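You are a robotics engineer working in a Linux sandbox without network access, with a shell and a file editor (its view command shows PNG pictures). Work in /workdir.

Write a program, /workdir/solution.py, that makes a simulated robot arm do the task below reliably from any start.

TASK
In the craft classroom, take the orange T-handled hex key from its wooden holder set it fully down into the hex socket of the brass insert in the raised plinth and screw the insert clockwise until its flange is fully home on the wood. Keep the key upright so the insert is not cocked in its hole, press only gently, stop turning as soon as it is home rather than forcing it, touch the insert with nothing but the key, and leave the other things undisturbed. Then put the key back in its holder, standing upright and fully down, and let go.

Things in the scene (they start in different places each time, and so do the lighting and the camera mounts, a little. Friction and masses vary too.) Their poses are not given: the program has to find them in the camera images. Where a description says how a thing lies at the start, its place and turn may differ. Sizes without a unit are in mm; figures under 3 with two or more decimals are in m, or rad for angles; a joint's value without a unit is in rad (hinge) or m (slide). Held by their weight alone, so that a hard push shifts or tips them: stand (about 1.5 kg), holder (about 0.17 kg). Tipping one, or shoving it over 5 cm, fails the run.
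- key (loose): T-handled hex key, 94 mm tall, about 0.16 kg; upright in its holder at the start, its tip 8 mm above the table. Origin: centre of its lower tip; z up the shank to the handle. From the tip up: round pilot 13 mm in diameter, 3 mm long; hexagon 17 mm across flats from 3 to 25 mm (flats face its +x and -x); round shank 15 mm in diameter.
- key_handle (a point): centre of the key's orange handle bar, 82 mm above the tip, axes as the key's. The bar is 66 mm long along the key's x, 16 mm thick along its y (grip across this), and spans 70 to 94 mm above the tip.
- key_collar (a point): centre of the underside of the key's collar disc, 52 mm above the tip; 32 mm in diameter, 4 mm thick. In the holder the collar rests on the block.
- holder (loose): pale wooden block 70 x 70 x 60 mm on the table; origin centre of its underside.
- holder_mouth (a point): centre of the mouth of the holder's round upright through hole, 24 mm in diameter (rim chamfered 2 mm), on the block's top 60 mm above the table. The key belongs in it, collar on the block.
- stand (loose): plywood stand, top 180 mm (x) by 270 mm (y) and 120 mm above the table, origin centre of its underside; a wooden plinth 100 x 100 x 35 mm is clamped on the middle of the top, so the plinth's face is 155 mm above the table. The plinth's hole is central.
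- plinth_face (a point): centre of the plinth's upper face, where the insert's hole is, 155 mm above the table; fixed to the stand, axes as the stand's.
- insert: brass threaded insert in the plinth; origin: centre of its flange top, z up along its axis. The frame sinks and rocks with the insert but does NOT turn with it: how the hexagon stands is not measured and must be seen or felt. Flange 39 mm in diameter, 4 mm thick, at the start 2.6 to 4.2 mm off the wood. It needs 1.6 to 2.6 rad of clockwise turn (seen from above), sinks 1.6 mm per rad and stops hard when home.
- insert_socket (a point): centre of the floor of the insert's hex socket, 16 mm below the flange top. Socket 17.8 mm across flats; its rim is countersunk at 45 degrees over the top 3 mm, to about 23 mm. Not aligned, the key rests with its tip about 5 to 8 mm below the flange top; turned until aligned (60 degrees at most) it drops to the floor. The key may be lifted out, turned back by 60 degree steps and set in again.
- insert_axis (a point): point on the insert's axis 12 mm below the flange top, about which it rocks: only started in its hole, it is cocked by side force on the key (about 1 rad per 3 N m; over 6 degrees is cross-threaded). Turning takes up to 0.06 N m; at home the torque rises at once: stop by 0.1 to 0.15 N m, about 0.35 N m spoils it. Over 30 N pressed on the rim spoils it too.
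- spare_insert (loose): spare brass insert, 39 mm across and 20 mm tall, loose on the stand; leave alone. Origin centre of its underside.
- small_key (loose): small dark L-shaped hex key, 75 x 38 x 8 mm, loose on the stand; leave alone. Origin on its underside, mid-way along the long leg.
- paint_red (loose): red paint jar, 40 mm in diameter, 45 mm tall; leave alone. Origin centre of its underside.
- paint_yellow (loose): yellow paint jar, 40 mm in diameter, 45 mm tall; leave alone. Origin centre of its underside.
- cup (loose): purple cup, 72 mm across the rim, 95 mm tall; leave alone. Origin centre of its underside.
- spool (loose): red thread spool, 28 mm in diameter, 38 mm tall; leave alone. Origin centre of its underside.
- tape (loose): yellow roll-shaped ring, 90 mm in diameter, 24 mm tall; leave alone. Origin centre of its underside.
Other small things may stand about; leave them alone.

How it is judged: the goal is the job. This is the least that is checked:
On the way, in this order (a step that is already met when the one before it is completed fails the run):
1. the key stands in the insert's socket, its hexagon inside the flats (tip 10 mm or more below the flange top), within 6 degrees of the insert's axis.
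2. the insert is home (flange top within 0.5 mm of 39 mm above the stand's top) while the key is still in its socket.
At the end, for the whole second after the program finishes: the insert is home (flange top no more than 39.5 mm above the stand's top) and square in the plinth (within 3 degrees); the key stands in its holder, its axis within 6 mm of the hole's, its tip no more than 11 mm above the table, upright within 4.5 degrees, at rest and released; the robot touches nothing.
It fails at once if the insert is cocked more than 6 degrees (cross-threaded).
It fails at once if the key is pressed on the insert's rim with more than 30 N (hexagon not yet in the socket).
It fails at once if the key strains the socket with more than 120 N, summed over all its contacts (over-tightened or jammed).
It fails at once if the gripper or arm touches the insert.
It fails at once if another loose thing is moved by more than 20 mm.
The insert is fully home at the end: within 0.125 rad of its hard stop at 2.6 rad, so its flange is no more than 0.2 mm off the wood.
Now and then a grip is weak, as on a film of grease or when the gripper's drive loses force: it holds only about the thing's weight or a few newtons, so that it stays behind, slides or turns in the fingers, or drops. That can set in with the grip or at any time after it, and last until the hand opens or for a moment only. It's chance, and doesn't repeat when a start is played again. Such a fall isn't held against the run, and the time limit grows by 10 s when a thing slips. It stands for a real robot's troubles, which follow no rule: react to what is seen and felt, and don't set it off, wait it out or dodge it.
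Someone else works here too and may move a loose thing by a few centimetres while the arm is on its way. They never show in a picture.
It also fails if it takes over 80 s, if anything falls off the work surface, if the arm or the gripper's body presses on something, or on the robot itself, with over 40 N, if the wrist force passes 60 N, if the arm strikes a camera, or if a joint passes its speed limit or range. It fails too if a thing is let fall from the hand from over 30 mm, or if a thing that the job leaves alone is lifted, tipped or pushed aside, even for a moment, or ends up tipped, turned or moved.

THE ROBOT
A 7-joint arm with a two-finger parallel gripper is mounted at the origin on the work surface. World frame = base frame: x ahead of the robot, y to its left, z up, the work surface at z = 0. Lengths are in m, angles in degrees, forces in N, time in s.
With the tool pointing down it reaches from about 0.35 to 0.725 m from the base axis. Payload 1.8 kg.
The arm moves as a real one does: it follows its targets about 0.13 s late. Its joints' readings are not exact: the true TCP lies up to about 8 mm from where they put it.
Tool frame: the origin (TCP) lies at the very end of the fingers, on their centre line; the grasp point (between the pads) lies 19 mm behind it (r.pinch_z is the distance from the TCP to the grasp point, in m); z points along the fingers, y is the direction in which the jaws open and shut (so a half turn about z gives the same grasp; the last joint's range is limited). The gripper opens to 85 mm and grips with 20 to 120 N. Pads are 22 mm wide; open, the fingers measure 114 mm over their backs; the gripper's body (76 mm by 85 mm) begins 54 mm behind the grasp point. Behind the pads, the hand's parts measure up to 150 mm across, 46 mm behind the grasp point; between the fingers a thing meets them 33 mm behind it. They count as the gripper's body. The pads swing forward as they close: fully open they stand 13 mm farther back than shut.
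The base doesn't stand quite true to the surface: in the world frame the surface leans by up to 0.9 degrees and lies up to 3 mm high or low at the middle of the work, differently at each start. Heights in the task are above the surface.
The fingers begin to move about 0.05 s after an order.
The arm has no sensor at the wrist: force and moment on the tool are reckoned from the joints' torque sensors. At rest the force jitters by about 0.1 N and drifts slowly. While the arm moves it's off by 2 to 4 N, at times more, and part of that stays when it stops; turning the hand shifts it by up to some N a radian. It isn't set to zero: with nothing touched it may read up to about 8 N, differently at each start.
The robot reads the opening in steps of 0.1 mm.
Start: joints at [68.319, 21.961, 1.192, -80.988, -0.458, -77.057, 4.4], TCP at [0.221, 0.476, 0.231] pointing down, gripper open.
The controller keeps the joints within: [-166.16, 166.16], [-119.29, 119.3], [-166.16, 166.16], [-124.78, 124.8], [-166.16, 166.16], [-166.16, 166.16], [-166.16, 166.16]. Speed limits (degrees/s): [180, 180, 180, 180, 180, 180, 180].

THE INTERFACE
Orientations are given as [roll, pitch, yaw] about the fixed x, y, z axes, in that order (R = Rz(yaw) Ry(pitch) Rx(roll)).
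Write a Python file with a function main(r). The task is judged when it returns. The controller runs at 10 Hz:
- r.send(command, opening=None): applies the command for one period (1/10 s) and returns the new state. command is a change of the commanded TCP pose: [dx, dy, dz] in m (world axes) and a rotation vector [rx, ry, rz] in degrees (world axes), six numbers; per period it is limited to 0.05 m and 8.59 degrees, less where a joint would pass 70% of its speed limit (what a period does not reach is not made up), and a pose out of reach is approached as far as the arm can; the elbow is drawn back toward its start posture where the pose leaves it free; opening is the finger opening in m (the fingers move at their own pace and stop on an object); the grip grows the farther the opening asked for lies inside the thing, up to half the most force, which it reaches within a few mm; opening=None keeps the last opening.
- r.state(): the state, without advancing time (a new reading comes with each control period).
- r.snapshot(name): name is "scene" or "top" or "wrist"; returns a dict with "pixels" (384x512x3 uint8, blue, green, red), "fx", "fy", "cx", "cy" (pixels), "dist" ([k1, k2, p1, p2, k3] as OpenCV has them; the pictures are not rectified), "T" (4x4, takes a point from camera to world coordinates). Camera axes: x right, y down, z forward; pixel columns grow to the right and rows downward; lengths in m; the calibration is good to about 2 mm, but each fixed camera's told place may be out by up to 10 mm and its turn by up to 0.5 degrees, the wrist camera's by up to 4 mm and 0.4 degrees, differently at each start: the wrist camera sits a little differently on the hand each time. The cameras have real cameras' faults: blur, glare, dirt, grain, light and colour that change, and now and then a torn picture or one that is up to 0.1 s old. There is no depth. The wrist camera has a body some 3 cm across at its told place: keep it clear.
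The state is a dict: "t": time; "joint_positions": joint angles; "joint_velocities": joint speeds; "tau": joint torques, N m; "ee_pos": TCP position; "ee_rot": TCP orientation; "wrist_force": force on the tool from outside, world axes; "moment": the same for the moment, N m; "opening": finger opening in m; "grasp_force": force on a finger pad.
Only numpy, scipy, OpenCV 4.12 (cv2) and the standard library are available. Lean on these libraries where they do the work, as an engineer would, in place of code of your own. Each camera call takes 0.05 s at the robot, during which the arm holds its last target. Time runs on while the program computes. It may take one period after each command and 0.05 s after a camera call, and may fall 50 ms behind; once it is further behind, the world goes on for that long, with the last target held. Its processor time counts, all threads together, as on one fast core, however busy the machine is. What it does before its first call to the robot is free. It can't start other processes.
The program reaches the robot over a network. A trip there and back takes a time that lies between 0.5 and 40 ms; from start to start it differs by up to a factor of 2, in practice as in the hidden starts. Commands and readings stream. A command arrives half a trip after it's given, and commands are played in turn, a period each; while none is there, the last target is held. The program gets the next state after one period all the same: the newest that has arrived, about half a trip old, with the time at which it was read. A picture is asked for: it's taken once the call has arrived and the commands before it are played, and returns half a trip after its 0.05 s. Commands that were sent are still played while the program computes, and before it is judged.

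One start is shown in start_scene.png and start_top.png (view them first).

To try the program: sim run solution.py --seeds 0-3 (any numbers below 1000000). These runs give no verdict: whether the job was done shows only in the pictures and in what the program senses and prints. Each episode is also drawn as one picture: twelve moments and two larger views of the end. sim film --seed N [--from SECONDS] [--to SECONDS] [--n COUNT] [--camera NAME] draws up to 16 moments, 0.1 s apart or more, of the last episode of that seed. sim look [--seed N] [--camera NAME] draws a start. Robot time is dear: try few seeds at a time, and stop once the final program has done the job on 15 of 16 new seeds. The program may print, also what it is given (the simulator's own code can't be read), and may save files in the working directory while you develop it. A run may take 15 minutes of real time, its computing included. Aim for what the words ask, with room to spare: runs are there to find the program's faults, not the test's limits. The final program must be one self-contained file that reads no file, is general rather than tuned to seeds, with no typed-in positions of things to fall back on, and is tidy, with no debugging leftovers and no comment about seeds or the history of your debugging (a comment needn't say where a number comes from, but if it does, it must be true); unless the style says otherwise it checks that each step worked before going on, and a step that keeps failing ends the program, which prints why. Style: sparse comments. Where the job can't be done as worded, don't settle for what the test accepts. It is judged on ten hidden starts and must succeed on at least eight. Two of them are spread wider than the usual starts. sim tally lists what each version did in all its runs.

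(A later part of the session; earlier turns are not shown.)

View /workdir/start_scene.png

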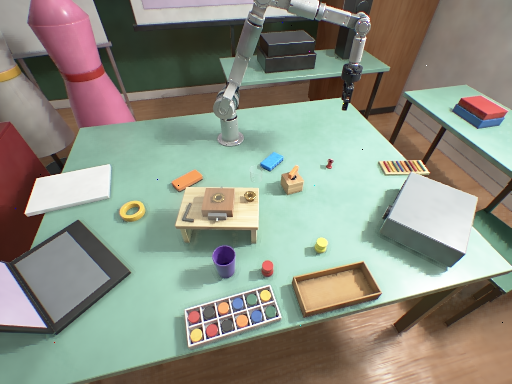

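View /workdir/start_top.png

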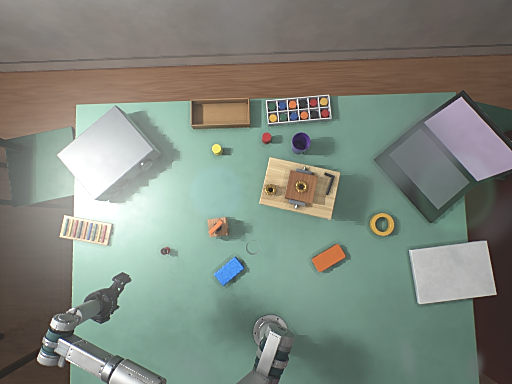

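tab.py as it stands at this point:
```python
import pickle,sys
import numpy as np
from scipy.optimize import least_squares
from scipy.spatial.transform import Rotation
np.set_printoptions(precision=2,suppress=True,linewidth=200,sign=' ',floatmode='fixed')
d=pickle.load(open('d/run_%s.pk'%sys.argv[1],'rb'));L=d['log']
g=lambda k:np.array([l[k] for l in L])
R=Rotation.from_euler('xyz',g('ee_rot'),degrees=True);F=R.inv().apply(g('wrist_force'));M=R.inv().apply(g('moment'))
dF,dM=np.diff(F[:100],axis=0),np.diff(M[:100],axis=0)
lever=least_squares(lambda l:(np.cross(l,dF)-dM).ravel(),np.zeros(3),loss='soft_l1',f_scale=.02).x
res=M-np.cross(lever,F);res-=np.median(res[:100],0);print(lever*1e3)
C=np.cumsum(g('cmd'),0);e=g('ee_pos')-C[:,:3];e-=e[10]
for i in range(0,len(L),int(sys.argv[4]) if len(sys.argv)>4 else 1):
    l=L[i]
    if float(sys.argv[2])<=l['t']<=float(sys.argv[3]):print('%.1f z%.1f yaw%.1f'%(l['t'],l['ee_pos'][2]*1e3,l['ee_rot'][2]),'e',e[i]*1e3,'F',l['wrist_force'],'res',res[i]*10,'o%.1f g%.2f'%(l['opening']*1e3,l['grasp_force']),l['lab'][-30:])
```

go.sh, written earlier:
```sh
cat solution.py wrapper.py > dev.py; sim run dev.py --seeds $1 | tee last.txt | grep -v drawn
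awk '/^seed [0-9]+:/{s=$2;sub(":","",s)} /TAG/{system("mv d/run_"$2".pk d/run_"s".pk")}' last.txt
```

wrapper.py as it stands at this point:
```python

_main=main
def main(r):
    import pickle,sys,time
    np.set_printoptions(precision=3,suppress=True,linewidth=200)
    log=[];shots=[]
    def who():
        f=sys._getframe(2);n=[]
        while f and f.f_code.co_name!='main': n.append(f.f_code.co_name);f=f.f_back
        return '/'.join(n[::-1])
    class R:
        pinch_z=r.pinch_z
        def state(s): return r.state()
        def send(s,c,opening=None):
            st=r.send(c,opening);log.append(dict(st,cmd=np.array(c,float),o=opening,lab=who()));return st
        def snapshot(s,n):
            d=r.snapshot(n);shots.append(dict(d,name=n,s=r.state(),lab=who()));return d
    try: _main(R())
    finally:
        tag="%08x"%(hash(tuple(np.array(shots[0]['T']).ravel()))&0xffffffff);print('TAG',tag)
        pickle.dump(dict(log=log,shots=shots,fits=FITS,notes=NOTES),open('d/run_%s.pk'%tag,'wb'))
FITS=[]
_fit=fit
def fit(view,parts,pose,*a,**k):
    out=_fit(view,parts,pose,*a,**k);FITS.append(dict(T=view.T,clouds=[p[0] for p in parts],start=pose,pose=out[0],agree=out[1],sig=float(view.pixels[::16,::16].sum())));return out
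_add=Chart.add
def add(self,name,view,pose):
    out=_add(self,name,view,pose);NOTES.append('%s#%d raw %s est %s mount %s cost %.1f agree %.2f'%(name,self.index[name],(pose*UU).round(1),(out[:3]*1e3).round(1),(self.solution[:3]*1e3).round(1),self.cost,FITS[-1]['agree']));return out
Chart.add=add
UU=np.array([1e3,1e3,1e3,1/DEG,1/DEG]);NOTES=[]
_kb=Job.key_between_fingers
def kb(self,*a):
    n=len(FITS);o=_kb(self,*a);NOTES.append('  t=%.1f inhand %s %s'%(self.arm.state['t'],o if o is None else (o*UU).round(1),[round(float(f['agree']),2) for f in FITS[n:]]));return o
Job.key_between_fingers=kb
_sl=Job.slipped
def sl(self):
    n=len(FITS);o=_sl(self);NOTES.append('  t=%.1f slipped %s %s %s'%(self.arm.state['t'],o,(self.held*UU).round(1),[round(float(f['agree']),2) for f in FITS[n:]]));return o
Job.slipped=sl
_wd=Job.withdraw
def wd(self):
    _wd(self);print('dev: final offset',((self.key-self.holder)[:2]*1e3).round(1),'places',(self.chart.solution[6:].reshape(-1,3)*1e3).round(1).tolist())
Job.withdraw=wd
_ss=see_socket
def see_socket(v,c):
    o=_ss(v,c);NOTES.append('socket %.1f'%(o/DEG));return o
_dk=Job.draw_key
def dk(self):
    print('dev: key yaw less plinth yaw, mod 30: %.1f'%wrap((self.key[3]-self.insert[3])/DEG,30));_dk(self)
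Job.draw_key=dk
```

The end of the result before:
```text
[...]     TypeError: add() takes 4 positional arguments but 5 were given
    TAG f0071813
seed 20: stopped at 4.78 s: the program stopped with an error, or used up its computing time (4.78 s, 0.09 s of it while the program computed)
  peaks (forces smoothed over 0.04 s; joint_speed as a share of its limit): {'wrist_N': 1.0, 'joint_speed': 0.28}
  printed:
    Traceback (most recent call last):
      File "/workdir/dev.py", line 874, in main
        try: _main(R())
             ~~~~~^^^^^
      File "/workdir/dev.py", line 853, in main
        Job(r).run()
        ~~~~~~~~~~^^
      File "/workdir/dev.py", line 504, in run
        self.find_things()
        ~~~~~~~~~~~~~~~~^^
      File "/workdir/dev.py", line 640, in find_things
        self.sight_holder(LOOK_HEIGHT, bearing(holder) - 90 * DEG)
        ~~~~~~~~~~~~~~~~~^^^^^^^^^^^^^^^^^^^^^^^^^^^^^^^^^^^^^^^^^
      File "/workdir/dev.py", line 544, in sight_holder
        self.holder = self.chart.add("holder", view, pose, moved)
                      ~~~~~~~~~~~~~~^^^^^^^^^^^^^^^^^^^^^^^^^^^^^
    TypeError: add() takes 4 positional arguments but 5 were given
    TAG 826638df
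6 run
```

```bash
cd /workdir; sed -i 's/def add(self,name,view,pose):/def add(self,name,view,pose,*a):/;s/_add(self,name,view,pose)/_add(self,name,view,pose,*a)/' wrapper.py; sh go.sh 10; grep -q done: last.txt && sh go.sh 16-21
```

```text
seed 10: ran (60.47 s, 0.62 s of it while the program computed)
  peaks (forces smoothed over 0.04 s; joint_speed as a share of its limit): {'wrist_N': 7.66, 'joint_speed': 0.44}
  printed:
    key seated 15.0 mm deep
    turned 2.54 rad: home at 0.10 N m
    dev: key yaw less plinth yaw, mod 30: 3.8
    key set 52.6 mm into its holder
    dev: final offset [ 2.1 -0.8] places [[566.8, -296.4, 54.8], [628.8, 275.9, 158.5], [567.3, -296.8, 54.8], [567.0, -296.3, 54.8]]
    done: the insert is home and the key is back in its holder
    TAG f99b0664
1 run
seed 16: ran (56.93 s, 0.34 s of it while the program computed)
  peaks (forces smoothed over 0.04 s; joint_speed as a share of its limit): {'wrist_N': 8.45, 'joint_speed': 0.44}
  printed:
    key seated 16.7 mm deep
    turned 2.19 rad: home at 0.12 N m
    dev: key yaw less plinth yaw, mod 30: -2.4
    key set 51.8 mm into its holder
    dev: final offset [0.6 1.5] places [[431.6, 293.1, 60.3], [547.0, -149.8, 164.8], [431.0, 293.3, 60.3], [431.1, 292.9, 60.3]]
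    done: the insert is home and the key is back in its holder
    TAG 53160f1a
seed 17: ran (58.7 s, 0.35 s of it while the program computed)
  peaks (forces smoothed over 0.04 s; joint_speed as a share of its limit): {'wrist_N': 8.0, 'joint_speed': 0.44}
  printed:
    key seated 15.2 mm deep
    turned 2.71 rad: home at 0.11 N m
    dev: key yaw less plinth yaw, mod 30: 3.4
    key set 52.2 mm into its holder
    dev: final offset [0.9 0. ] places [[434.9, -240.4, 57.5], [528.3, 43.5, 162.7], [434.2, -239.7, 57.5], [434.1, -239.8, 57.5]]
    done: the insert is home and the key is back in its holder
    TAG 6b0f71b7
seed 18: ran (57.6 s, 0.57 s of it while the program computed)
  peaks (forces smoothed over 0.04 s; joint_speed as a share of its limit): {'wrist_N': 11.86, 'joint_speed': 0.48}
  printed:
    the key has slipped 3 mm in the fingers
    key seated 14.6 mm deep
    turned 2.68 rad: home at 0.11 N m
    dev: key yaw less plinth yaw, mod 30: 5.6
    key set 51.0 mm into its holder
    dev: final offset [-0.4 -0. ] places [[414.5, 84.0, 59.7], [625.6, -209.3, 163.8], [412.6, 84.3, 59.7], [412.7, 84.0, 59.7]]
    done: the insert is home and the key is back in its holder
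    TAG 9f2a6048
seed 19: ran (54.75 s, 0.76 s of it while the program computed)
  peaks (forces smoothed over 0.04 s; joint_speed as a share of its limit): {'wrist_N': 8.34, 'joint_speed': 0.47}
  printed:
    key seated 16.2 mm deep
    turned 2.34 rad: home at 0.11 N m
    dev: key yaw less plinth yaw, mod 30: 4.1
    key set 52.1 mm into its holder
    dev: final offset [1.  0.2] places [[602.6, 130.4, 59.1], [503.8, -158.5, 158.7], [600.6, 131.0, 59.1], [600.4, 130.3, 59.1]]
    done: the insert is home and the key is back in its holder
    TAG f0071813
seed 20: ran (65.29 s, 0.35 s of it while the program computed)
  peaks (forces smoothed over 0.04 s; joint_speed as a share of its limit): {'wrist_N': 10.51, 'joint_speed': 0.44}
  printed:
    the key has slipped 3 mm in the fingers
    poor grip on the key: gripping again
    key seated 16.3 mm deep
    turned 2.06 rad: home at 0.11 N m
    dev: key yaw less plinth yaw, mod 30: 4.2
    key set 52.0 mm into its holder
    dev: final offset [0.1 1.1] places [[467.5, 69.4, 59.0], [468.6, 69.4, 59.0], [483.9, -190.4, 163.3], [466.7, 70.0, 58.9], [466.7, 69.6, 58.9]]
    done: the insert is home and the key is back in its holder
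    TAG 826638df
seed 21: ran (51.9 s, 0.47 s of it while the program computed)
  peaks (forces smoothed over 0.04 s; joint_speed as a share of its limit): {'wrist_N': 9.35, 'joint_speed': 0.44}
  printed:
    key seated 17.1 mm deep
    turned 1.90 rad: home at 0.12 N m
    dev: key yaw less plinth yaw, mod 30: -5.0
    key set 51.3 mm into its holder
    dev: final offset [1.6 0.7] places [[575.8, -23.6, 59.0], [450.6, 212.4, 161.7], [575.3, -23.7, 59.0], [575.1, -23.5, 59.0]]
    done: the insert is home and the key is back in its holder
    TAG 745e16fb
6 run
```

```bash
cd /workdir; for s in 10 16 17 19 21; do python3 show.py $s | grep -E "inhand|socket"; echo; done; python3 show.py 20 9 24; cp m.png m2.png; python3 tab.py 20 11 17 3;  python3 show.py 18
```

View /workdir/m.png

View /workdir/m2.png

View /workdir/pl0.png

```text
  t=13.1 inhand [ 1.1 -0.6 18.1  0.1  0. ] [0.68]
socket 28.5
socket 30.3
  t=40.0 inhand [ 0.2 -0.9 15.3 17.5 -0. ] [0.86]
  t=42.1 inhand [ 0.3 -0.8 16.2 -0.3 -0.5] [0.73]

  t=13.5 inhand [-0.   0.6 17.8 -0.2  0. ] [0.89]
socket 14.1
socket 16.9
  t=37.3 inhand [-1.7  5.  16.3 11.7  0.2] [0.66, 0.64, 0.64]
  t=39.4 inhand [ 0.3  0.5 16.7 -0.2  0.8] [0.88]

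  t=13.9 inhand [-0.1  0.8 17.8 -0.2  0. ] [0.9]
socket 49.3
socket 47.0
  t=39.7 inhand [-1.5  1.6 15.7 17.3  0.2] [0.76]
  t=41.9 inhand [ 0.6  0.8 16.3 -0.7  0.3] [0.86]

  t=10.6 inhand [-0.2  0.  17.8  0.   0. ] [0.52, 0.52, 0.51]
socket 16.8
socket 15.6
  t=35.6 inhand [ 2.1 -2.9 16.2 17.5  0.1] [0.78]
  t=37.7 inhand [ 0.5 -0.  16.4 -0.8  0.3] [0.86]

  t=12.4 inhand [-0.1  0.6 18.4 -0.4  0. ] [0.95]
socket 50.2
socket 51.0
  t=33.2 inhand [-2.1  5.8 17.4  9.6  0.3] [0.85]
  t=35.3 inhand [ 1.9  0.4 16.7  0.1  0.5] [0.8]

lever [-0.03699478  0.0979823   0.05442887]
holder#0 raw [467.2  68.7  58.9   5.9   0. ] est [467.2  68.7  58.9] mount [ 0. -0. -0.] cost 0.0 agree 0.97
holder#0 raw [467.2  70.1  59.4   6.1   0. ] est [467.5  69.4  59.2] mount [-0.3  0.5  0.1] cost 0.1 agree 1.00
  t=13.6 inhand [-0.2 -0.3 17.9  0.2  0. ] [0.95]
  t=14.6 slipped True [ 0.3 -0.  15.   0.   0. ] [0.66, 0.91, 0.68, 0.92]
holder#1 raw [468.2  70.1  59.5   6.    0. ] est [468.6  69.4  59.3] mount [-0.3  0.5  0.1] cost 0.1 agree 1.00
  t=22.6 inhand [-0.1 -0.2 17.9  0.2  0. ] [0.95]
  t=23.6 slipped False [ 0.4  0.  17.9 -0.   0. ] [0.93]
  t=25.1 slipped False [ 0.4  0.  17.9 -0.   0. ] [0.96]
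  t=27.4 slipped False [ 0.4  0.  17.9 -0.   0. ] [0.89]
plinth#2 raw [ 484.4 -189.9  162.9    1.2    0. ] est [ 483.9 -190.3  162.9] mount [-0.3  0.5  0.1] cost 0.1 agree 1.00
socket 13.7
  t=28.4 slipped False [ 0.4  0.  17.9 -0.   0. ] [0.99]
plinth#2 raw [ 484.3 -190.   163.     1.1    0. ] est [ 483.8 -190.4  163.1] mount [-0.3  0.5  0.1] cost 0.2 agree 1.00
socket 15.5
plinth#2 raw [ 484.3 -190.3  163.     1.2    0. ] est [ 483.8 -190.5  163.3] mount [-0.3  0.5  0.1] cost 0.5 agree 0.98
  t=30.2 slipped False [ 0.4  0.  17.9 -0.   0. ] [0.94]
  t=34.2 slipped False [ 0.4  0.  17.9 -0.   0. ] [0.96]
  t=45.1 inhand [-1.1  3.2 16.6 18.5 -0. ] [0.82]
  t=47.2 inhand [ 0.  -0.2 16.5 -0.4 -0.2] [0.89]
  t=48.8 slipped False [-0.2 -0.  16.5 -0.  -0.2] [0.9]
  t=51.0 slipped False [-0.2 -0.  16.5 -0.  -0.2] [0.87]
holder#3 raw [467.1  69.2  57.2   6.1   0. ] est [466.7  69.8  58.8] mount [-0.3  0.4  0.1] cost 1.0 agree 1.00
  t=54.0 slipped False [-0.2 -0.  16.5 -0.  -0.2] [0.95]
holder#3 raw [467.1  69.5  58.8   6.1   0. ] est [466.7  70.   58.9] mount [-0.2  0.4  0.1] cost 1.1 agree 1.00
  t=56.1 slipped False [-0.2 -0.  16.5 -0.  -0.2] [0.82]
  t=60.6 slipped False [-0.2 -0.  16.5 -0.  -0.2] [0.93]
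holder#4 raw [467.1  69.   59.1   5.9   0. ] est [466.7  69.6  58.9] mount [-0.2  0.4  0.1] cost 1.1 agree 0.95
[-36.99  97.98  54.43]
11.3 z116.3 yaw151.8 e [ 0.46  0.16  7.55] F [-1.91 -5.82  3.37] res [-0.01  0.41  0.24] o32.0 g0.00 run/take_key/move/step
11.6 z94.2 yaw151.8 e [  0.67   0.26  12.67] F [-0.90 -4.17  1.37] res [-0.16  0.05  0.22] o32.0 g0.00 run/take_key/move/step
11.9 z73.6 yaw151.9 e [ 0.11  0.02  2.45] F [-1.64 -5.63  1.27] res [-0.60 -0.07 -0.02] o32.0 g0.00 run/take_key/move/step
12.2 z71.1 yaw151.9 e [-0.14 -0.11 -0.11] F [-2.25 -7.34  1.28] res [-0.11  0.14  0.26] o32.0 g0.00 run/take_key/settle/wait/step
12.5 z70.4 yaw151.9 e [-1.11 -0.29 -0.74] F [-3.08 -7.06  0.42] res [-0.29  0.02  0.19] o32.0 g0.00 run/take_key/settle/wait/step
12.8 z70.6 yaw151.9 e [-0.93 -0.28 -0.54] F [-1.90 -6.51  0.06] res [ 0.01 -0.00 -0.02] o32.0 g0.00 run/take_key/settle/wait/step
13.1 z71.0 yaw151.9 e [-0.14 -0.08 -0.15] F [-3.44 -6.13 -0.45] res [-0.08 -0.04  0.11] o28.5 g0.00 ke_key/grip_and_test/wait/step
13.4 z71.3 yaw151.9 e [-0.04 -0.23  0.18] F [-3.03 -5.44 -0.98] res [-0.59  0.16 -0.27] o15.0 g61.80 ke_key/grip_and_test/wait/step
13.8 z71.3 yaw151.9 e [ 0.05 -0.15 -0.41] F [-3.35 -4.86  1.27] res [ 1.33  0.46 -0.03] o15.0 g61.70 ke_key/grip_and_test/move/step
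14.1 z74.1 yaw151.8 e [-1.02  0.10 -9.81] F [-0.96 -4.60 -3.52] res [-1.77 -0.51  0.19] o15.0 g61.36 ke_key/grip_and_test/move/step
14.4 z88.9 yaw151.9 e [ 0.17 -0.01 -2.29] F [-0.78 -5.28 -0.95] res [-1.32 -0.32  0.10] o14.8 g61.06 ke_key/grip_and_test/move/step
14.8 z91.0 yaw151.9 e [ 0.05  0.01  1.29] F [-0.87 -5.60 -1.85] res [-1.42 -0.26  0.01] o14.8 g64.20 e_key/grip_and_test/lower/step
15.1 z90.2 yaw151.8 e [ 1.81  0.49  4.70] F [-0.97 -6.70 -0.56] res [-0.99  0.36  0.38] o14.8 g64.26 e_key/grip_and_test/lower/step
15.4 z84.0 yaw151.9 e [ 1.00  0.17  2.82] F [-1.78 -5.77 -0.11] res [-1.52 -0.38  0.16] o14.8 g64.27 e_key/grip_and_test/lower/step
15.7 z79.0 yaw151.9 e [ 0.28  0.02  2.09] F [-0.73 -5.70  1.49] res [-1.46 -0.30  0.21] o14.8 g64.26 e_key/grip_and_test/lower/step
16.0 z74.6 yaw151.9 e [ 0.14 -0.02  1.96] F [ 0.24 -5.50  1.29] res [-1.54 -0.26  0.39] o14.8 g64.27 e_key/grip_and_test/lower/step
16.3 z73.5 yaw151.5 e [ 1.12 -0.20  2.38] F [-2.52 -5.42 10.03] res [ 12.70   7.17   2.18] o14.8 g66.04 /grip_and_test/lower/wait/step
16.6 z73.0 yaw151.6 e [ 0.83 -1.01 -0.52] F [-0.22 -5.49  1.02] res [ 0.25  0.17 -0.84] o21.0 g0.00 grip_and_test/let_go/wait/step
16.9 z73.0 yaw151.7 e [-0.40 -0.27 -2.10] F [ 0.41 -6.47 -1.63] res [-0.33  0.05  0.34] o32.0 g0.00 run/take_key/move/step
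lever [-0.10415128 -0.13100752  0.01756448]
holder#0 raw [413.4  84.8  59.7  68.5   0. ] est [413.4  84.8  59.7] mount [ 0. -0.  0.] cost 0.0 agree 0.94
holder#0 raw [414.5  82.6  59.2  68.6   0. ] est [414.5  84.   59.5] mount [-0.7 -0.8 -0.2] cost 0.3 agree 0.95
  t=10.9 inhand [ 0.2  0.  17.9 -0.1  0. ] [0.76]
  t=11.9 slipped False [ 0.2  0.  17.9  0.   0. ] [0.76]
  t=13.4 slipped False [ 0.2  0.  17.9  0.   0. ] [0.76]
  t=16.1 slipped False [ 0.2  0.  17.9  0.   0. ] [0.77]
plinth#1 raw [ 626.  -210.3  163.5   76.     0. ] est [ 625.4 -209.2  163.5] mount [-0.7 -0.8 -0.2] cost 0.3 agree 0.99
socket 34.7
  t=17.1 slipped False [ 0.2  0.  17.9  0.   0. ] [0.74, 0.96]
plinth#1 raw [ 626.6 -210.2  163.4   75.9    0. ] est [ 625.5 -209.2  163.5] mount [-0.7 -0.8 -0.2] cost 0.4 agree 0.99
socket 35.8
plinth#1 raw [ 626.3 -210.6  163.5   75.8    0. ] est [ 625.5 -209.3  163.7] mount [-0.6 -0.8 -0.2] cost 1.0 agree 1.00
  t=18.6 slipped False [ 0.2  0.  17.9  0.   0. ] [0.76]
  t=22.7 slipped True [ 1.   0.  20.2  0.   0. ] [0.64, 0.96, 0.66, 0.96]
  t=38.1 inhand [-3.5  0.3 17.  19.2  0.2] [0.75, 0.75, 0.75]
  t=40.3 inhand [-2.4 -0.2 16.1 -1.  -1.3] [0.71]
  t=41.9 slipped False [-1.9 -0.  16.1 -0.  -1.3] [0.73, 0.82, 0.82, 0.85, 0.83, 0.71, 0.82, 0.8, 0.44, 0.44, 0.79, 0.54]
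  t=44.2 slipped False [-1.9 -0.  16.1 -0.  -1.3] [0.67, 0.84, 0.84, 0.88]
holder#2 raw [411.3  83.9  59.6  68.3   0. ] est [412.7  84.   59.5] mount [-0.6 -0.8 -0.2] cost 1.0 agree 1.00
  t=46.4 slipped False [-1.9 -0.  16.1 -0.  -1.3] [0.79]
holder#2 raw [411.2  84.6  59.6  68.3   0. ] est [412.6  84.3  59.8] mount [-0.4 -1.  -0.4] cost 1.5 agree 0.99
  t=48.4 slipped False [-1.9 -0.  16.1 -0.  -1.3] [0.75, 0.91]
  t=52.8 slipped False [-1.9 -0.  16.1 -0.  -1.3] [0.7, 0.95]
holder#3 raw [411.3  83.9  58.9  68.2   0. ] est [412.7  84.   59.7] mount [-0.4 -1.  -0.4] cost 1.6 agree 0.92
```

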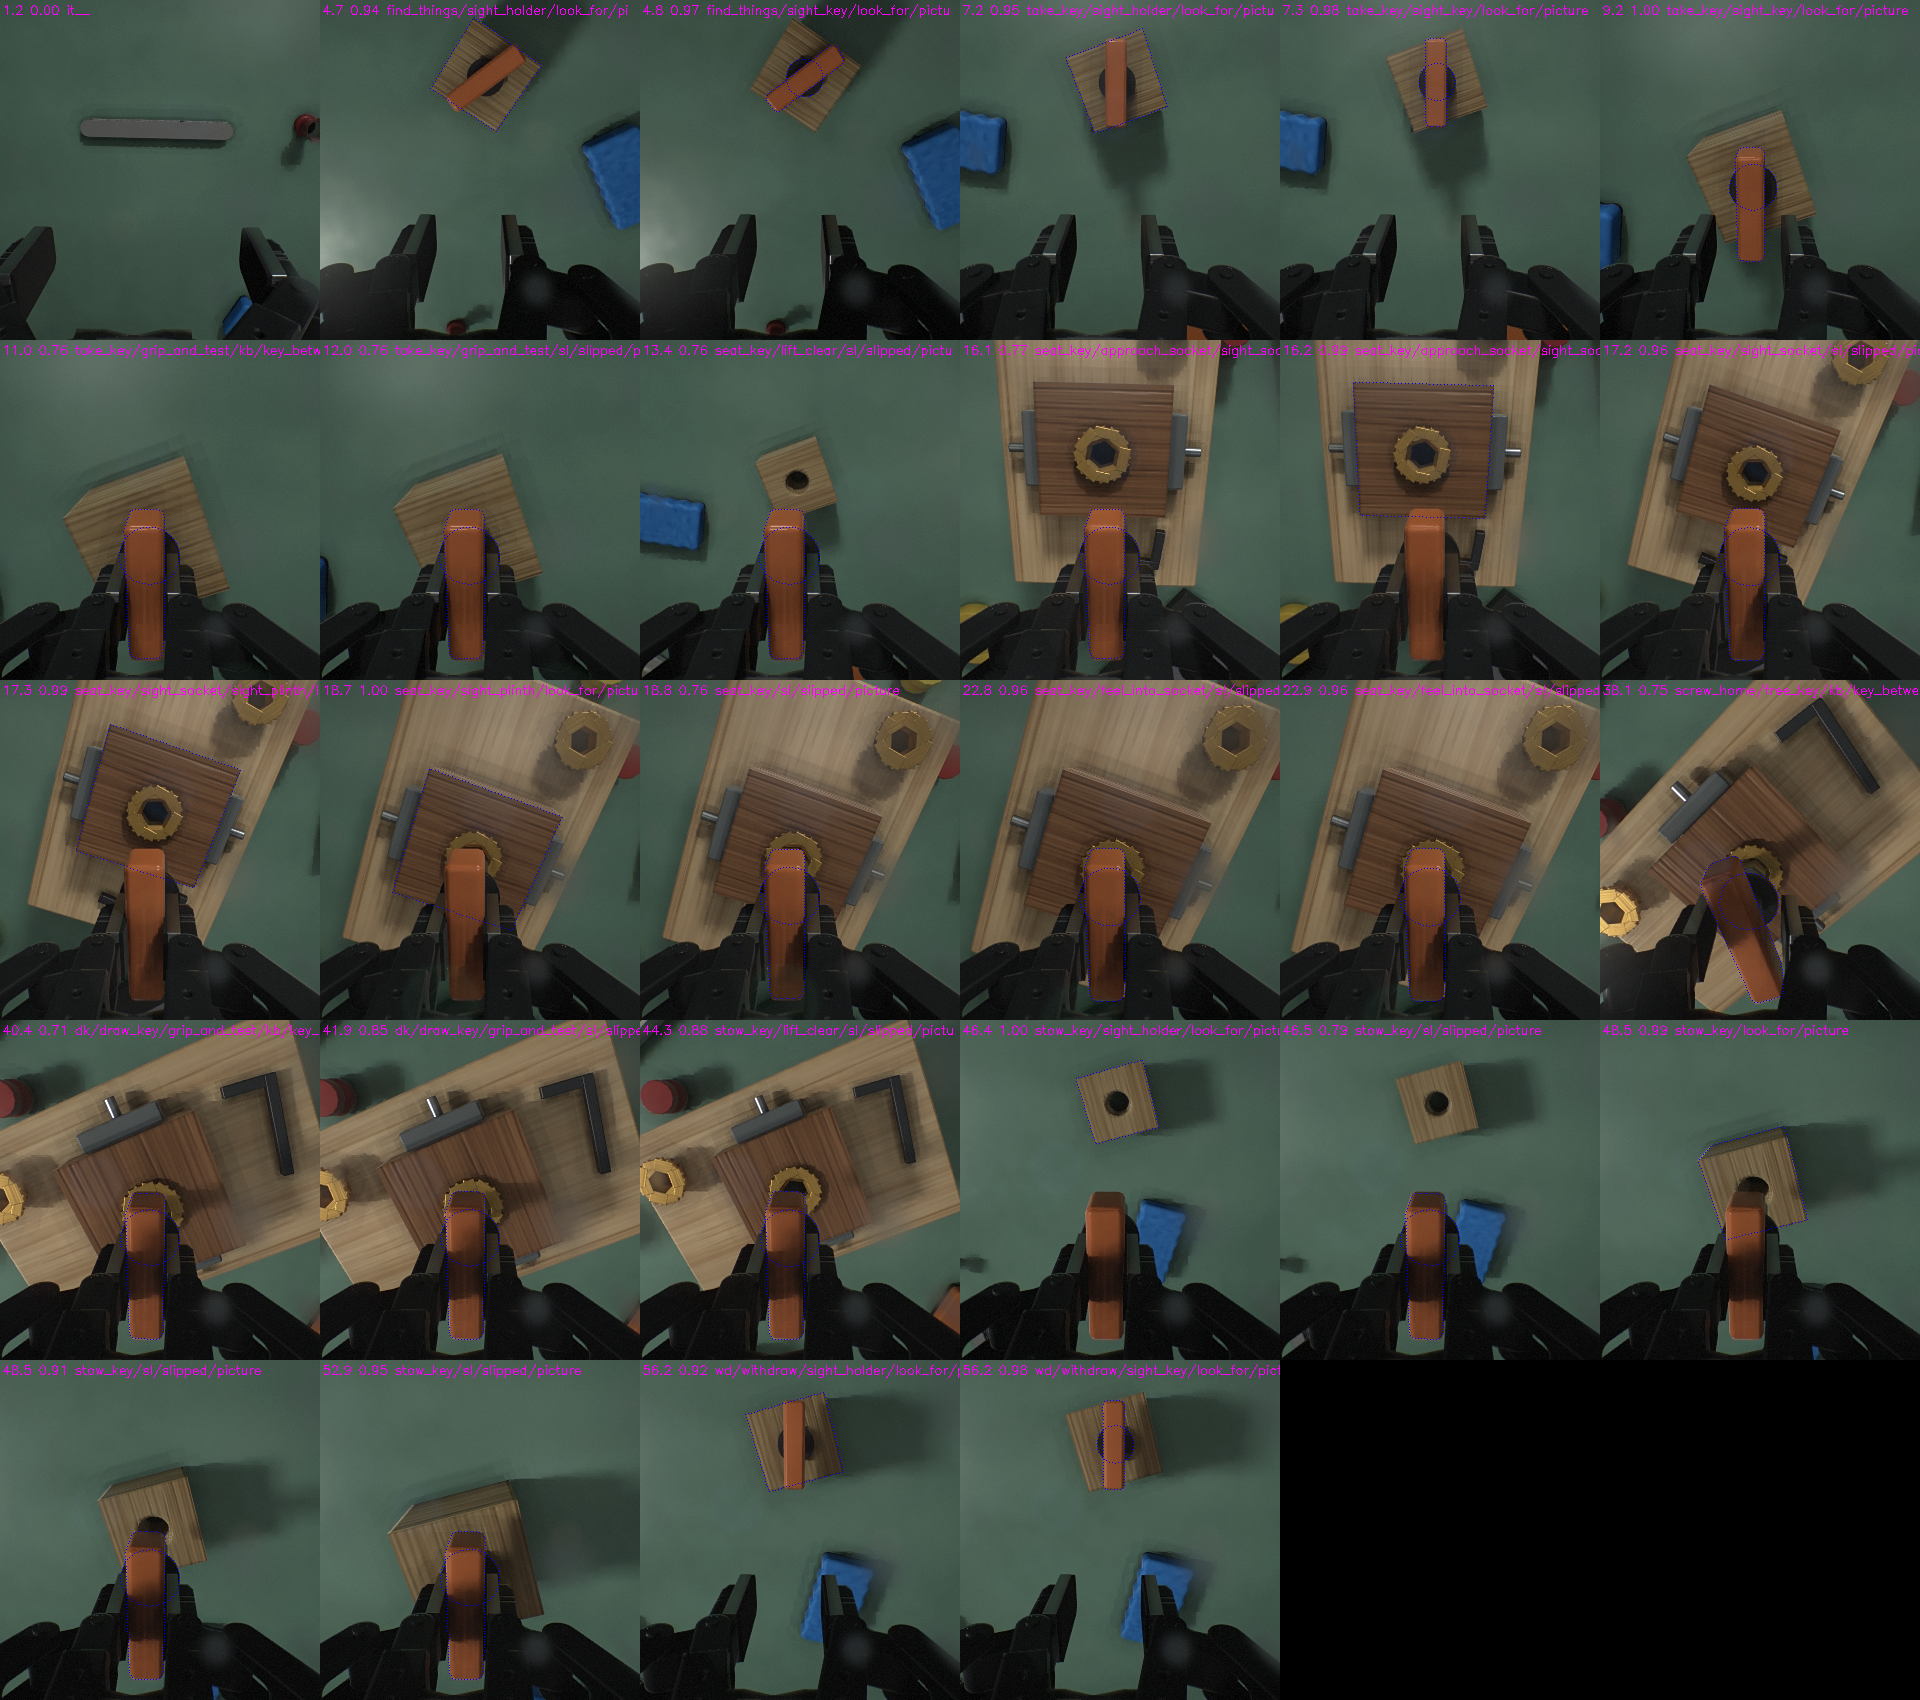

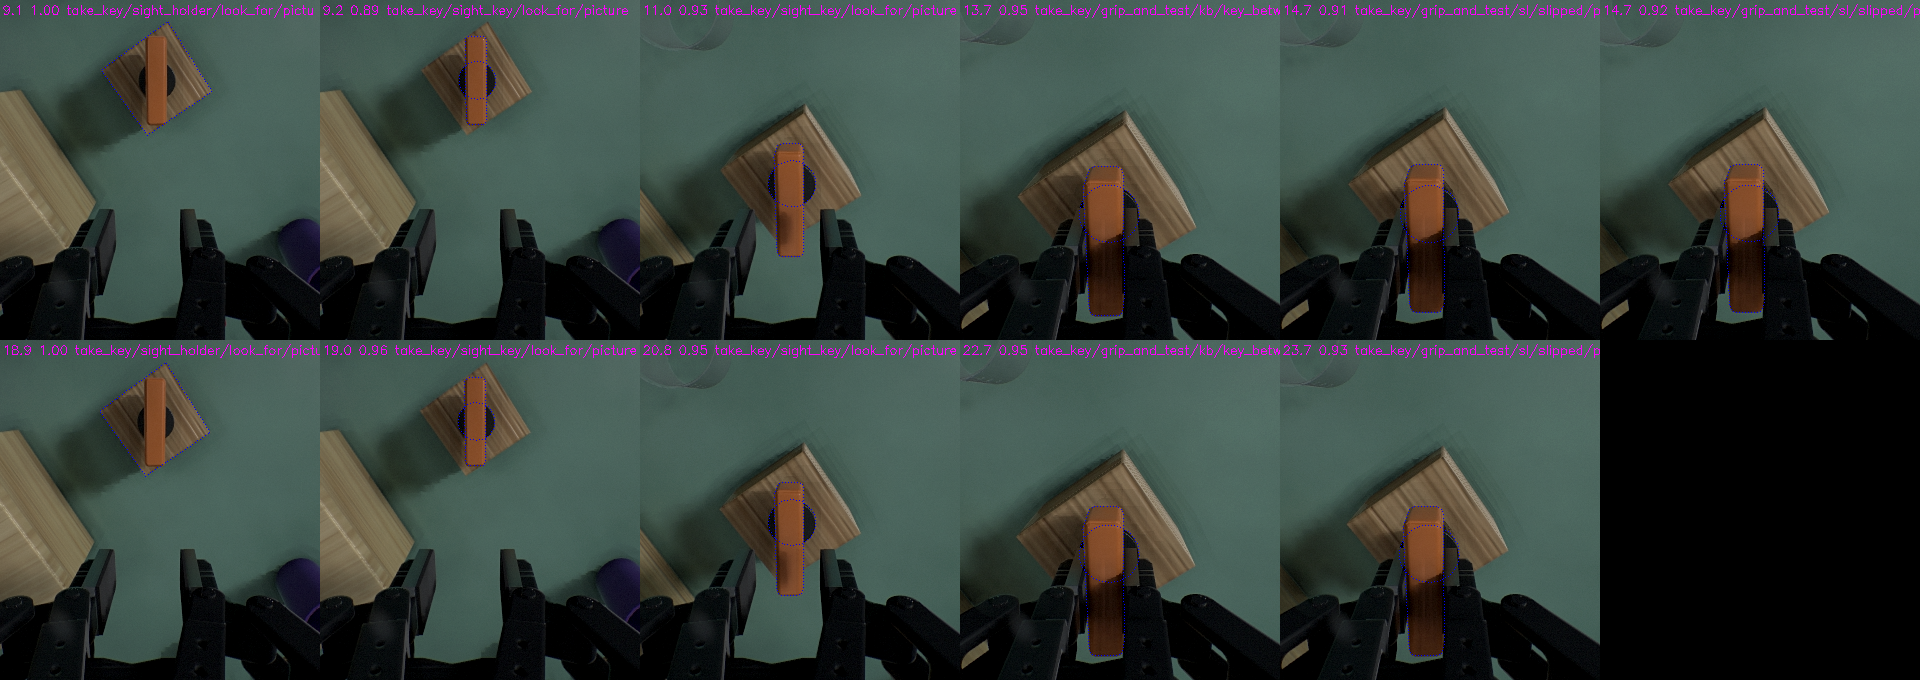

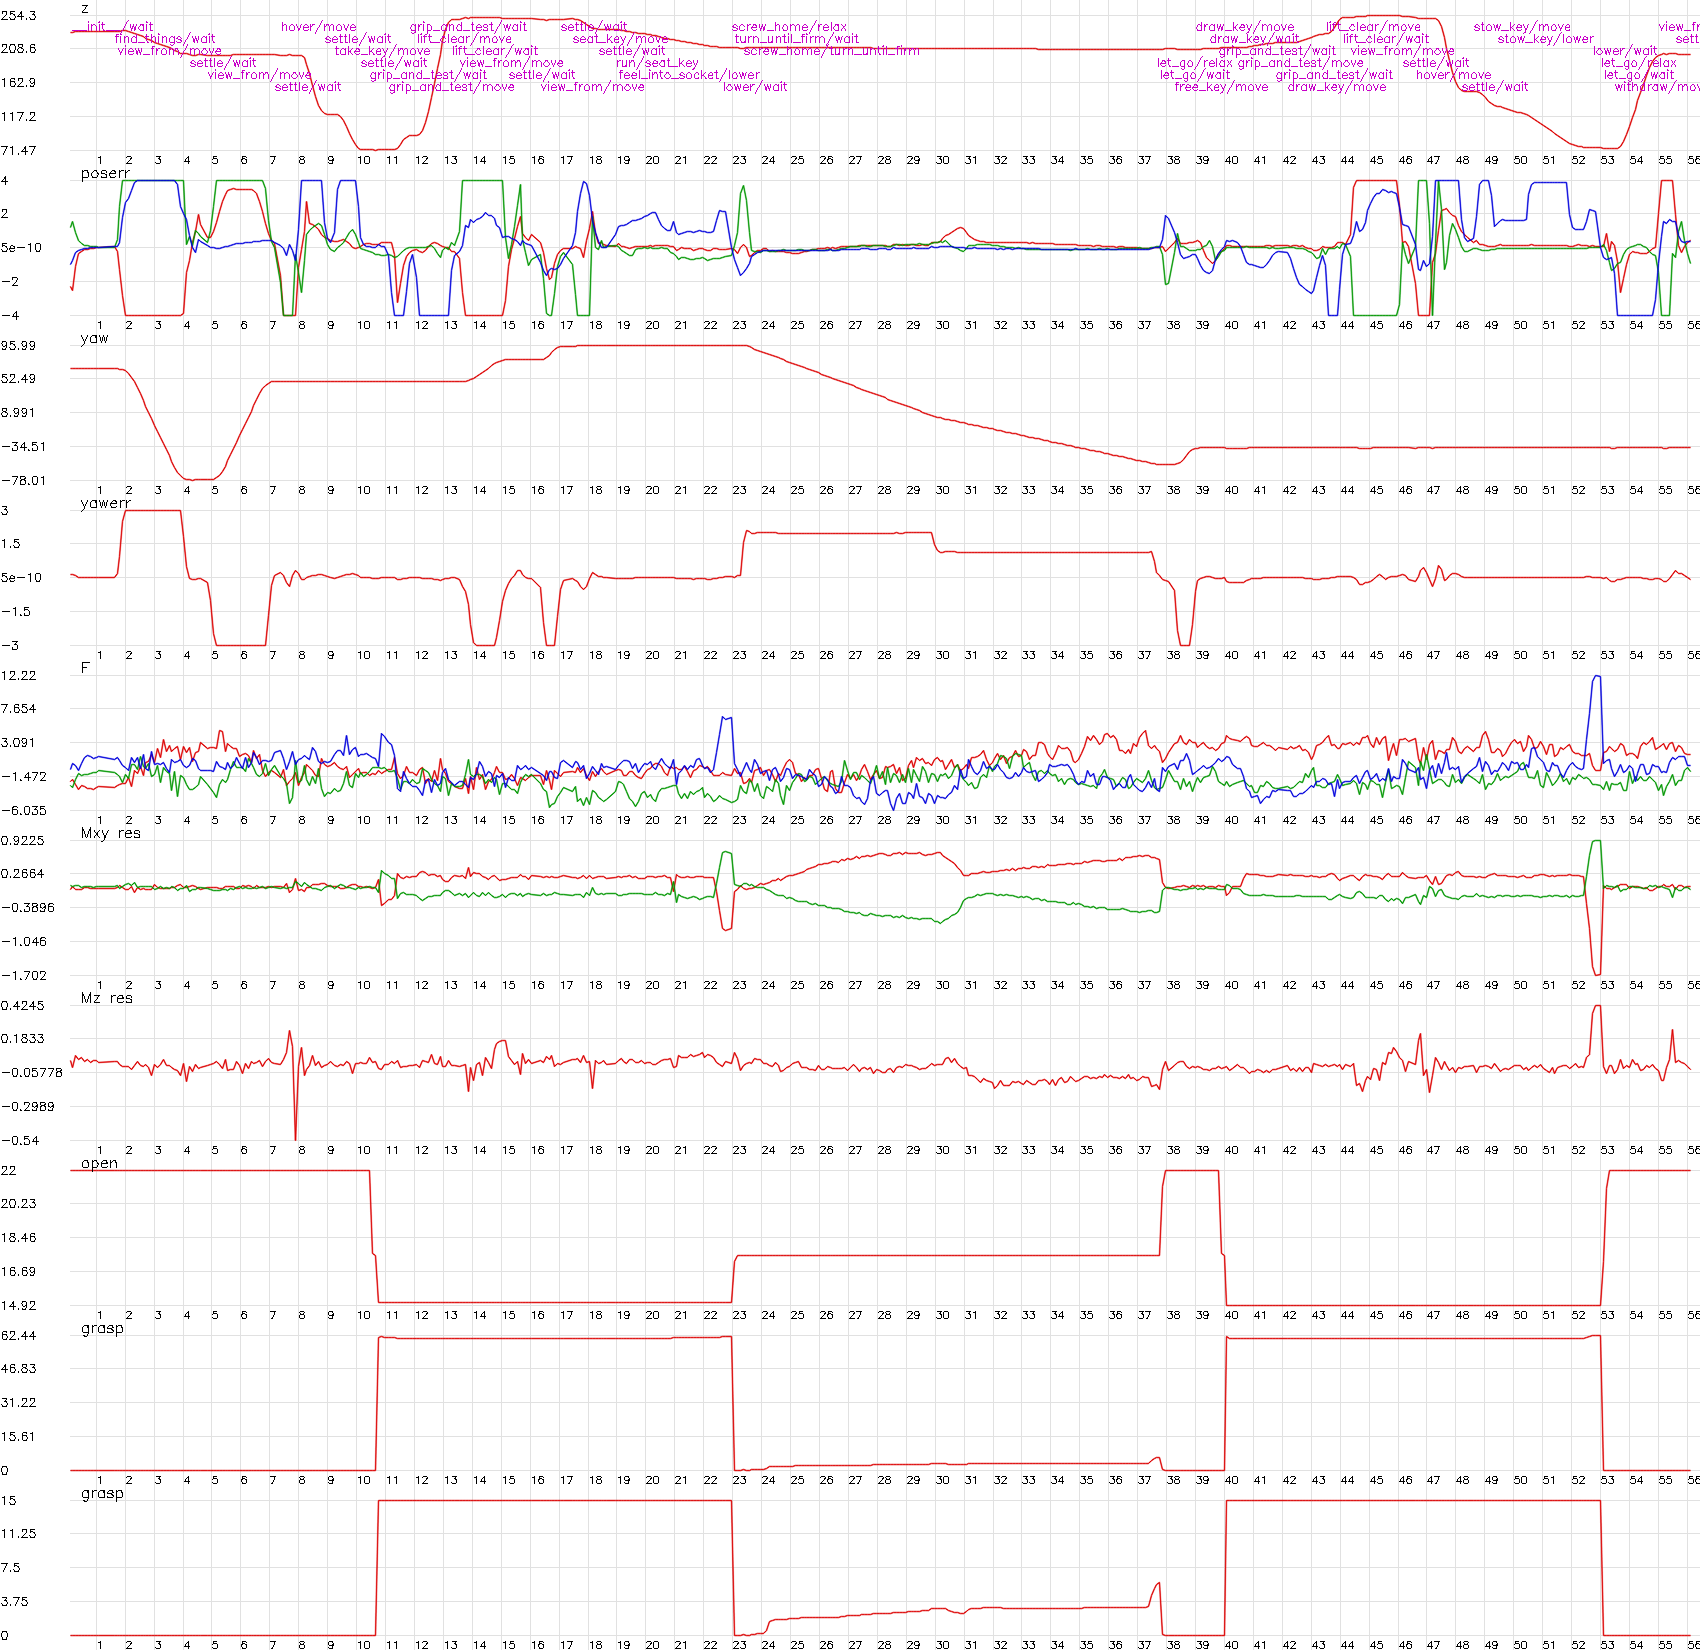

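```bash
cd /workdir; cat > q.py <<'E'
import pickle,sys,numpy as np
np.set_printoptions(precision=2,suppress=True,linewidth=200,sign=' ',floatmode='fixed')
L=pickle.load(open('d/run_%s.pk'%sys.argv[1],'rb'))['log'];g=lambda k:np.array([l[k] for l in L])
e=g('ee_pos')-np.cumsum(g('cmd'),0)[:,:3];e-=e[10]
for l,x in zip(L,e):
    if float(sys.argv[2])<=l['t']<=float(sys.argv[3]):print('%.2f'%l['t'],l['joint_positions'],x*1e3,l['cmd'][[2,5]]*[1e3,1],'%.1f'%l['grasp_force'],l['lab'][-30:])
E
python3 q.py 18 21.8 24; python3 q.py 18 37.3 38.4
cat > dev_lat.py <<'E'
import pickle,sys,numpy as np
for sd in sys.argv[1:]:
    L=pickle.load(open('d/run_%s.pk'%sd,'rb'))['log'];g=lambda k:np.array([l[k] for l in L])
    e=g('ee_pos')-np.cumsum(g('cmd'),0)[:,:3];e=np.linalg.norm((e-e[10])[:,:2],axis=1)*1e3
    print(sd,[(k,'%.1f@%.1f'%max([(x,l['t']) for x,l in zip(e,L) if k in l['lab']],default=(0,0))) for k in('feel_into','turn_until','draw_key')])
E
python3 dev_lat.py 10 11 12 16 17 18 19 20 21
```

```text
21.84 [ -18.69   40.41    7.33  -53.16   -4.78  -86.67 -108.55] [-0.05 -0.65  0.99] [-0.69  0.00] 61.1 ey/feel_into_socket/lower/step
21.94 [ -18.67   40.42    7.31  -53.25   -4.78  -86.57 -108.55] [-0.05 -0.59  0.98] [-0.69  0.00] 61.1 ey/feel_into_socket/lower/step
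22.04 [ -18.69   40.43    7.29  -53.35   -4.73  -86.46 -108.55] [-0.09 -0.67  0.95] [-0.69  0.00] 61.1 ey/feel_into_socket/lower/step
22.14 [ -18.71   40.44    7.27  -53.44   -4.69  -86.36 -108.56] [-0.18 -0.76  0.88] [-0.69  0.00] 61.1 ey/feel_into_socket/lower/step
22.24 [ -18.69   40.45    7.25  -53.53   -4.69  -86.26 -108.56] [-0.15 -0.71  0.90] [-0.69  0.00] 61.1 ey/feel_into_socket/lower/step
22.34 [ -18.66   40.46    7.23  -53.62   -4.72  -86.15 -108.56] [-0.08 -0.68  0.96] [-0.69  0.00] 61.1 ey/feel_into_socket/lower/step
22.44 [ -18.63   40.44    7.20  -53.67   -4.74  -86.10 -108.56] [-0.08 -0.65  1.58] [-0.69  0.00] 61.2 ey/feel_into_socket/lower/step
22.54 [ -18.61   40.43    7.18  -53.71   -4.76  -86.06 -108.57] [-0.09 -0.62  2.19] [-0.69  0.00] 61.5 ey/feel_into_socket/lower/step
22.64 [ -18.58   40.41    7.16  -53.76   -4.79  -86.02 -108.57] [-0.13 -0.62  2.14] [ 0.00  0.00] 61.8 el_into_socket/lower/wait/step
22.74 [ -18.53   40.41    7.14  -53.77   -4.85  -86.01 -108.57] [-0.09 -0.51  2.13] [ 0.00  0.00] 61.9 el_into_socket/lower/wait/step
22.97 [ -18.50   40.41    7.13  -53.77   -4.87  -86.00 -108.55] [-0.06 -0.45  0.01] [ 2.13  0.00] 61.9 run/screw_home/relax/step
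23.07 [ -18.52   40.44    7.13  -53.81   -4.74  -86.00 -108.55] [-0.12  0.13 -0.70] [ 0.00  0.00] 0.0 home/turn_until_firm/wait/step
23.17 [ -18.47   40.48    7.13  -53.81   -4.71  -86.08 -108.57] [-0.38  0.88 -1.19] [ 0.00  0.00] 0.0 home/turn_until_firm/wait/step
23.27 [ -18.44   40.50    7.14  -53.81   -4.37  -86.11 -108.57] [ 0.01  3.20 -1.66] [ 0.00  0.00] 0.0 home/turn_until_firm/wait/step
23.37 [ -18.34   40.49    7.13  -53.81   -4.48  -86.12 -108.54] [ 0.20  3.65 -1.48] [ 0.00 -1.40] 0.0 crew_home/turn_until_firm/step
23.47 [ -18.34   40.48    7.05  -53.80   -4.51  -86.10 -107.71] [ 0.02  2.80 -1.22] [ 0.00 -1.40] 0.0 crew_home/turn_until_firm/step
23.57 [ -18.35   40.52    6.78  -53.72   -4.40  -86.12 -106.49] [-0.52  0.89 -0.96] [ 0.00 -1.40] 0.0 crew_home/turn_until_firm/step
23.67 [ -18.30   40.55    6.50  -53.60   -4.25  -86.12 -105.18] [-0.50 -0.15 -0.54] [ 0.00 -1.40] 0.0 crew_home/turn_until_firm/step
23.77 [ -18.20   40.59    6.25  -53.51   -4.06  -86.12 -103.90] [-0.31 -0.26 -0.41] [ 0.00 -1.40] 0.0 crew_home/turn_until_firm/step
23.87 [ -18.07   40.63    6.01  -53.44   -3.92  -86.14 -102.62] [-0.20 -0.21 -0.31] [ 0.00 -1.40] 0.2 crew_home/turn_until_firm/step
23.97 [ -17.96   40.67    5.77  -53.37   -3.78  -86.14 -101.29] [-0.17 -0.28 -0.26] [ 0.00 -1.40] 0.1 crew_home/turn_until_firm/step
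37.37 [-16.68  41.14   3.00 -53.20  -1.98 -85.74  41.23] [-0.07 -0.03 -0.11] [-0.02 -0.80] 3.1 crew_home/turn_until_firm/step
37.47 [-16.68  41.13   3.01 -53.20  -1.99 -85.75  42.01] [-0.07  0.02 -0.04] [-0.02 -0.80] 4.4 crew_home/turn_until_firm/step
37.57 [-16.68  41.13   3.02 -53.20  -2.00 -85.74  42.76] [-0.02  0.02  0.00] [-0.01 -0.30] 5.2 crew_home/turn_until_firm/step
37.67 [-16.71  41.11   3.09 -53.22  -2.04 -85.73  43.25] [ 0.00  0.06  0.02] [ 0.00  0.00] 5.6 ome/free_key/let_go/relax/step
37.77 [-16.77  41.09   3.22 -53.25  -2.12 -85.73  43.46] [-0.03  0.03  0.00] [ 0.00  0.00] 5.8 home/free_key/let_go/wait/step
37.87 [-16.84  41.05   3.36 -53.25  -2.29 -85.73  43.68] [ 0.04 -0.41  0.50] [ 0.00  0.00] 0.0 home/free_key/let_go/wait/step
37.97 [-16.96  40.94   3.45 -53.25  -2.52 -85.71  43.71] [-0.22 -2.19  1.87] [ 0.00  0.00] 0.0 home/free_key/let_go/wait/step
38.07 [-17.06  40.94   3.61 -53.25  -2.54 -85.71  43.73] [-0.05 -2.15  1.72] [ 0.00  0.00] 0.0 home/free_key/let_go/wait/step
38.28 [-17.04  40.94   3.83 -53.35  -2.59 -85.68  43.77] [ 0.28 -0.27  0.87] [ 0.02  0.59] 0.0 /screw_home/free_key/move/step
38.38 [-17.09  40.94   4.04 -53.40  -2.61 -85.68  43.33] [ 0.53  0.85  0.31] [ 0.08  2.34] 0.0 /screw_home/free_key/move/step
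10 [('feel_into', '0.4@25.6'), ('turn_until', '1.5@26.1'), ('draw_key', '1.7@44.7')]
11 [('feel_into', '1.1@19.7'), ('turn_until', '1.2@23.5'), ('draw_key', '0.7@39.1')]
12 [('feel_into', '0.9@20.5'), ('turn_until', '2.1@22.5'), ('draw_key', '1.8@42.2')]
16 [('feel_into', '0.4@24.0'), ('turn_until', '1.3@26.4'), ('draw_key', '0.8@41.7')]
17 [('feel_into', '0.9@23.6'), ('turn_until', '5.4@24.7'), ('draw_key', '0.9@41.3')]
18 [('feel_into', '0.8@22.1'), ('turn_until', '3.7@23.4'), ('draw_key', '1.1@39.7')]
19 [('feel_into', '0.6@19.2'), ('turn_until', '0.9@23.5'), ('draw_key', '2.1@40.2')]
20 [('feel_into', '0.6@33.6'), ('turn_until', '3.8@34.7'), ('draw_key', '0.9@46.6')]
21 [('feel_into', '1.1@21.9'), ('turn_until', '3.8@24.1'), ('draw_key', '1.7@37.6')]
```

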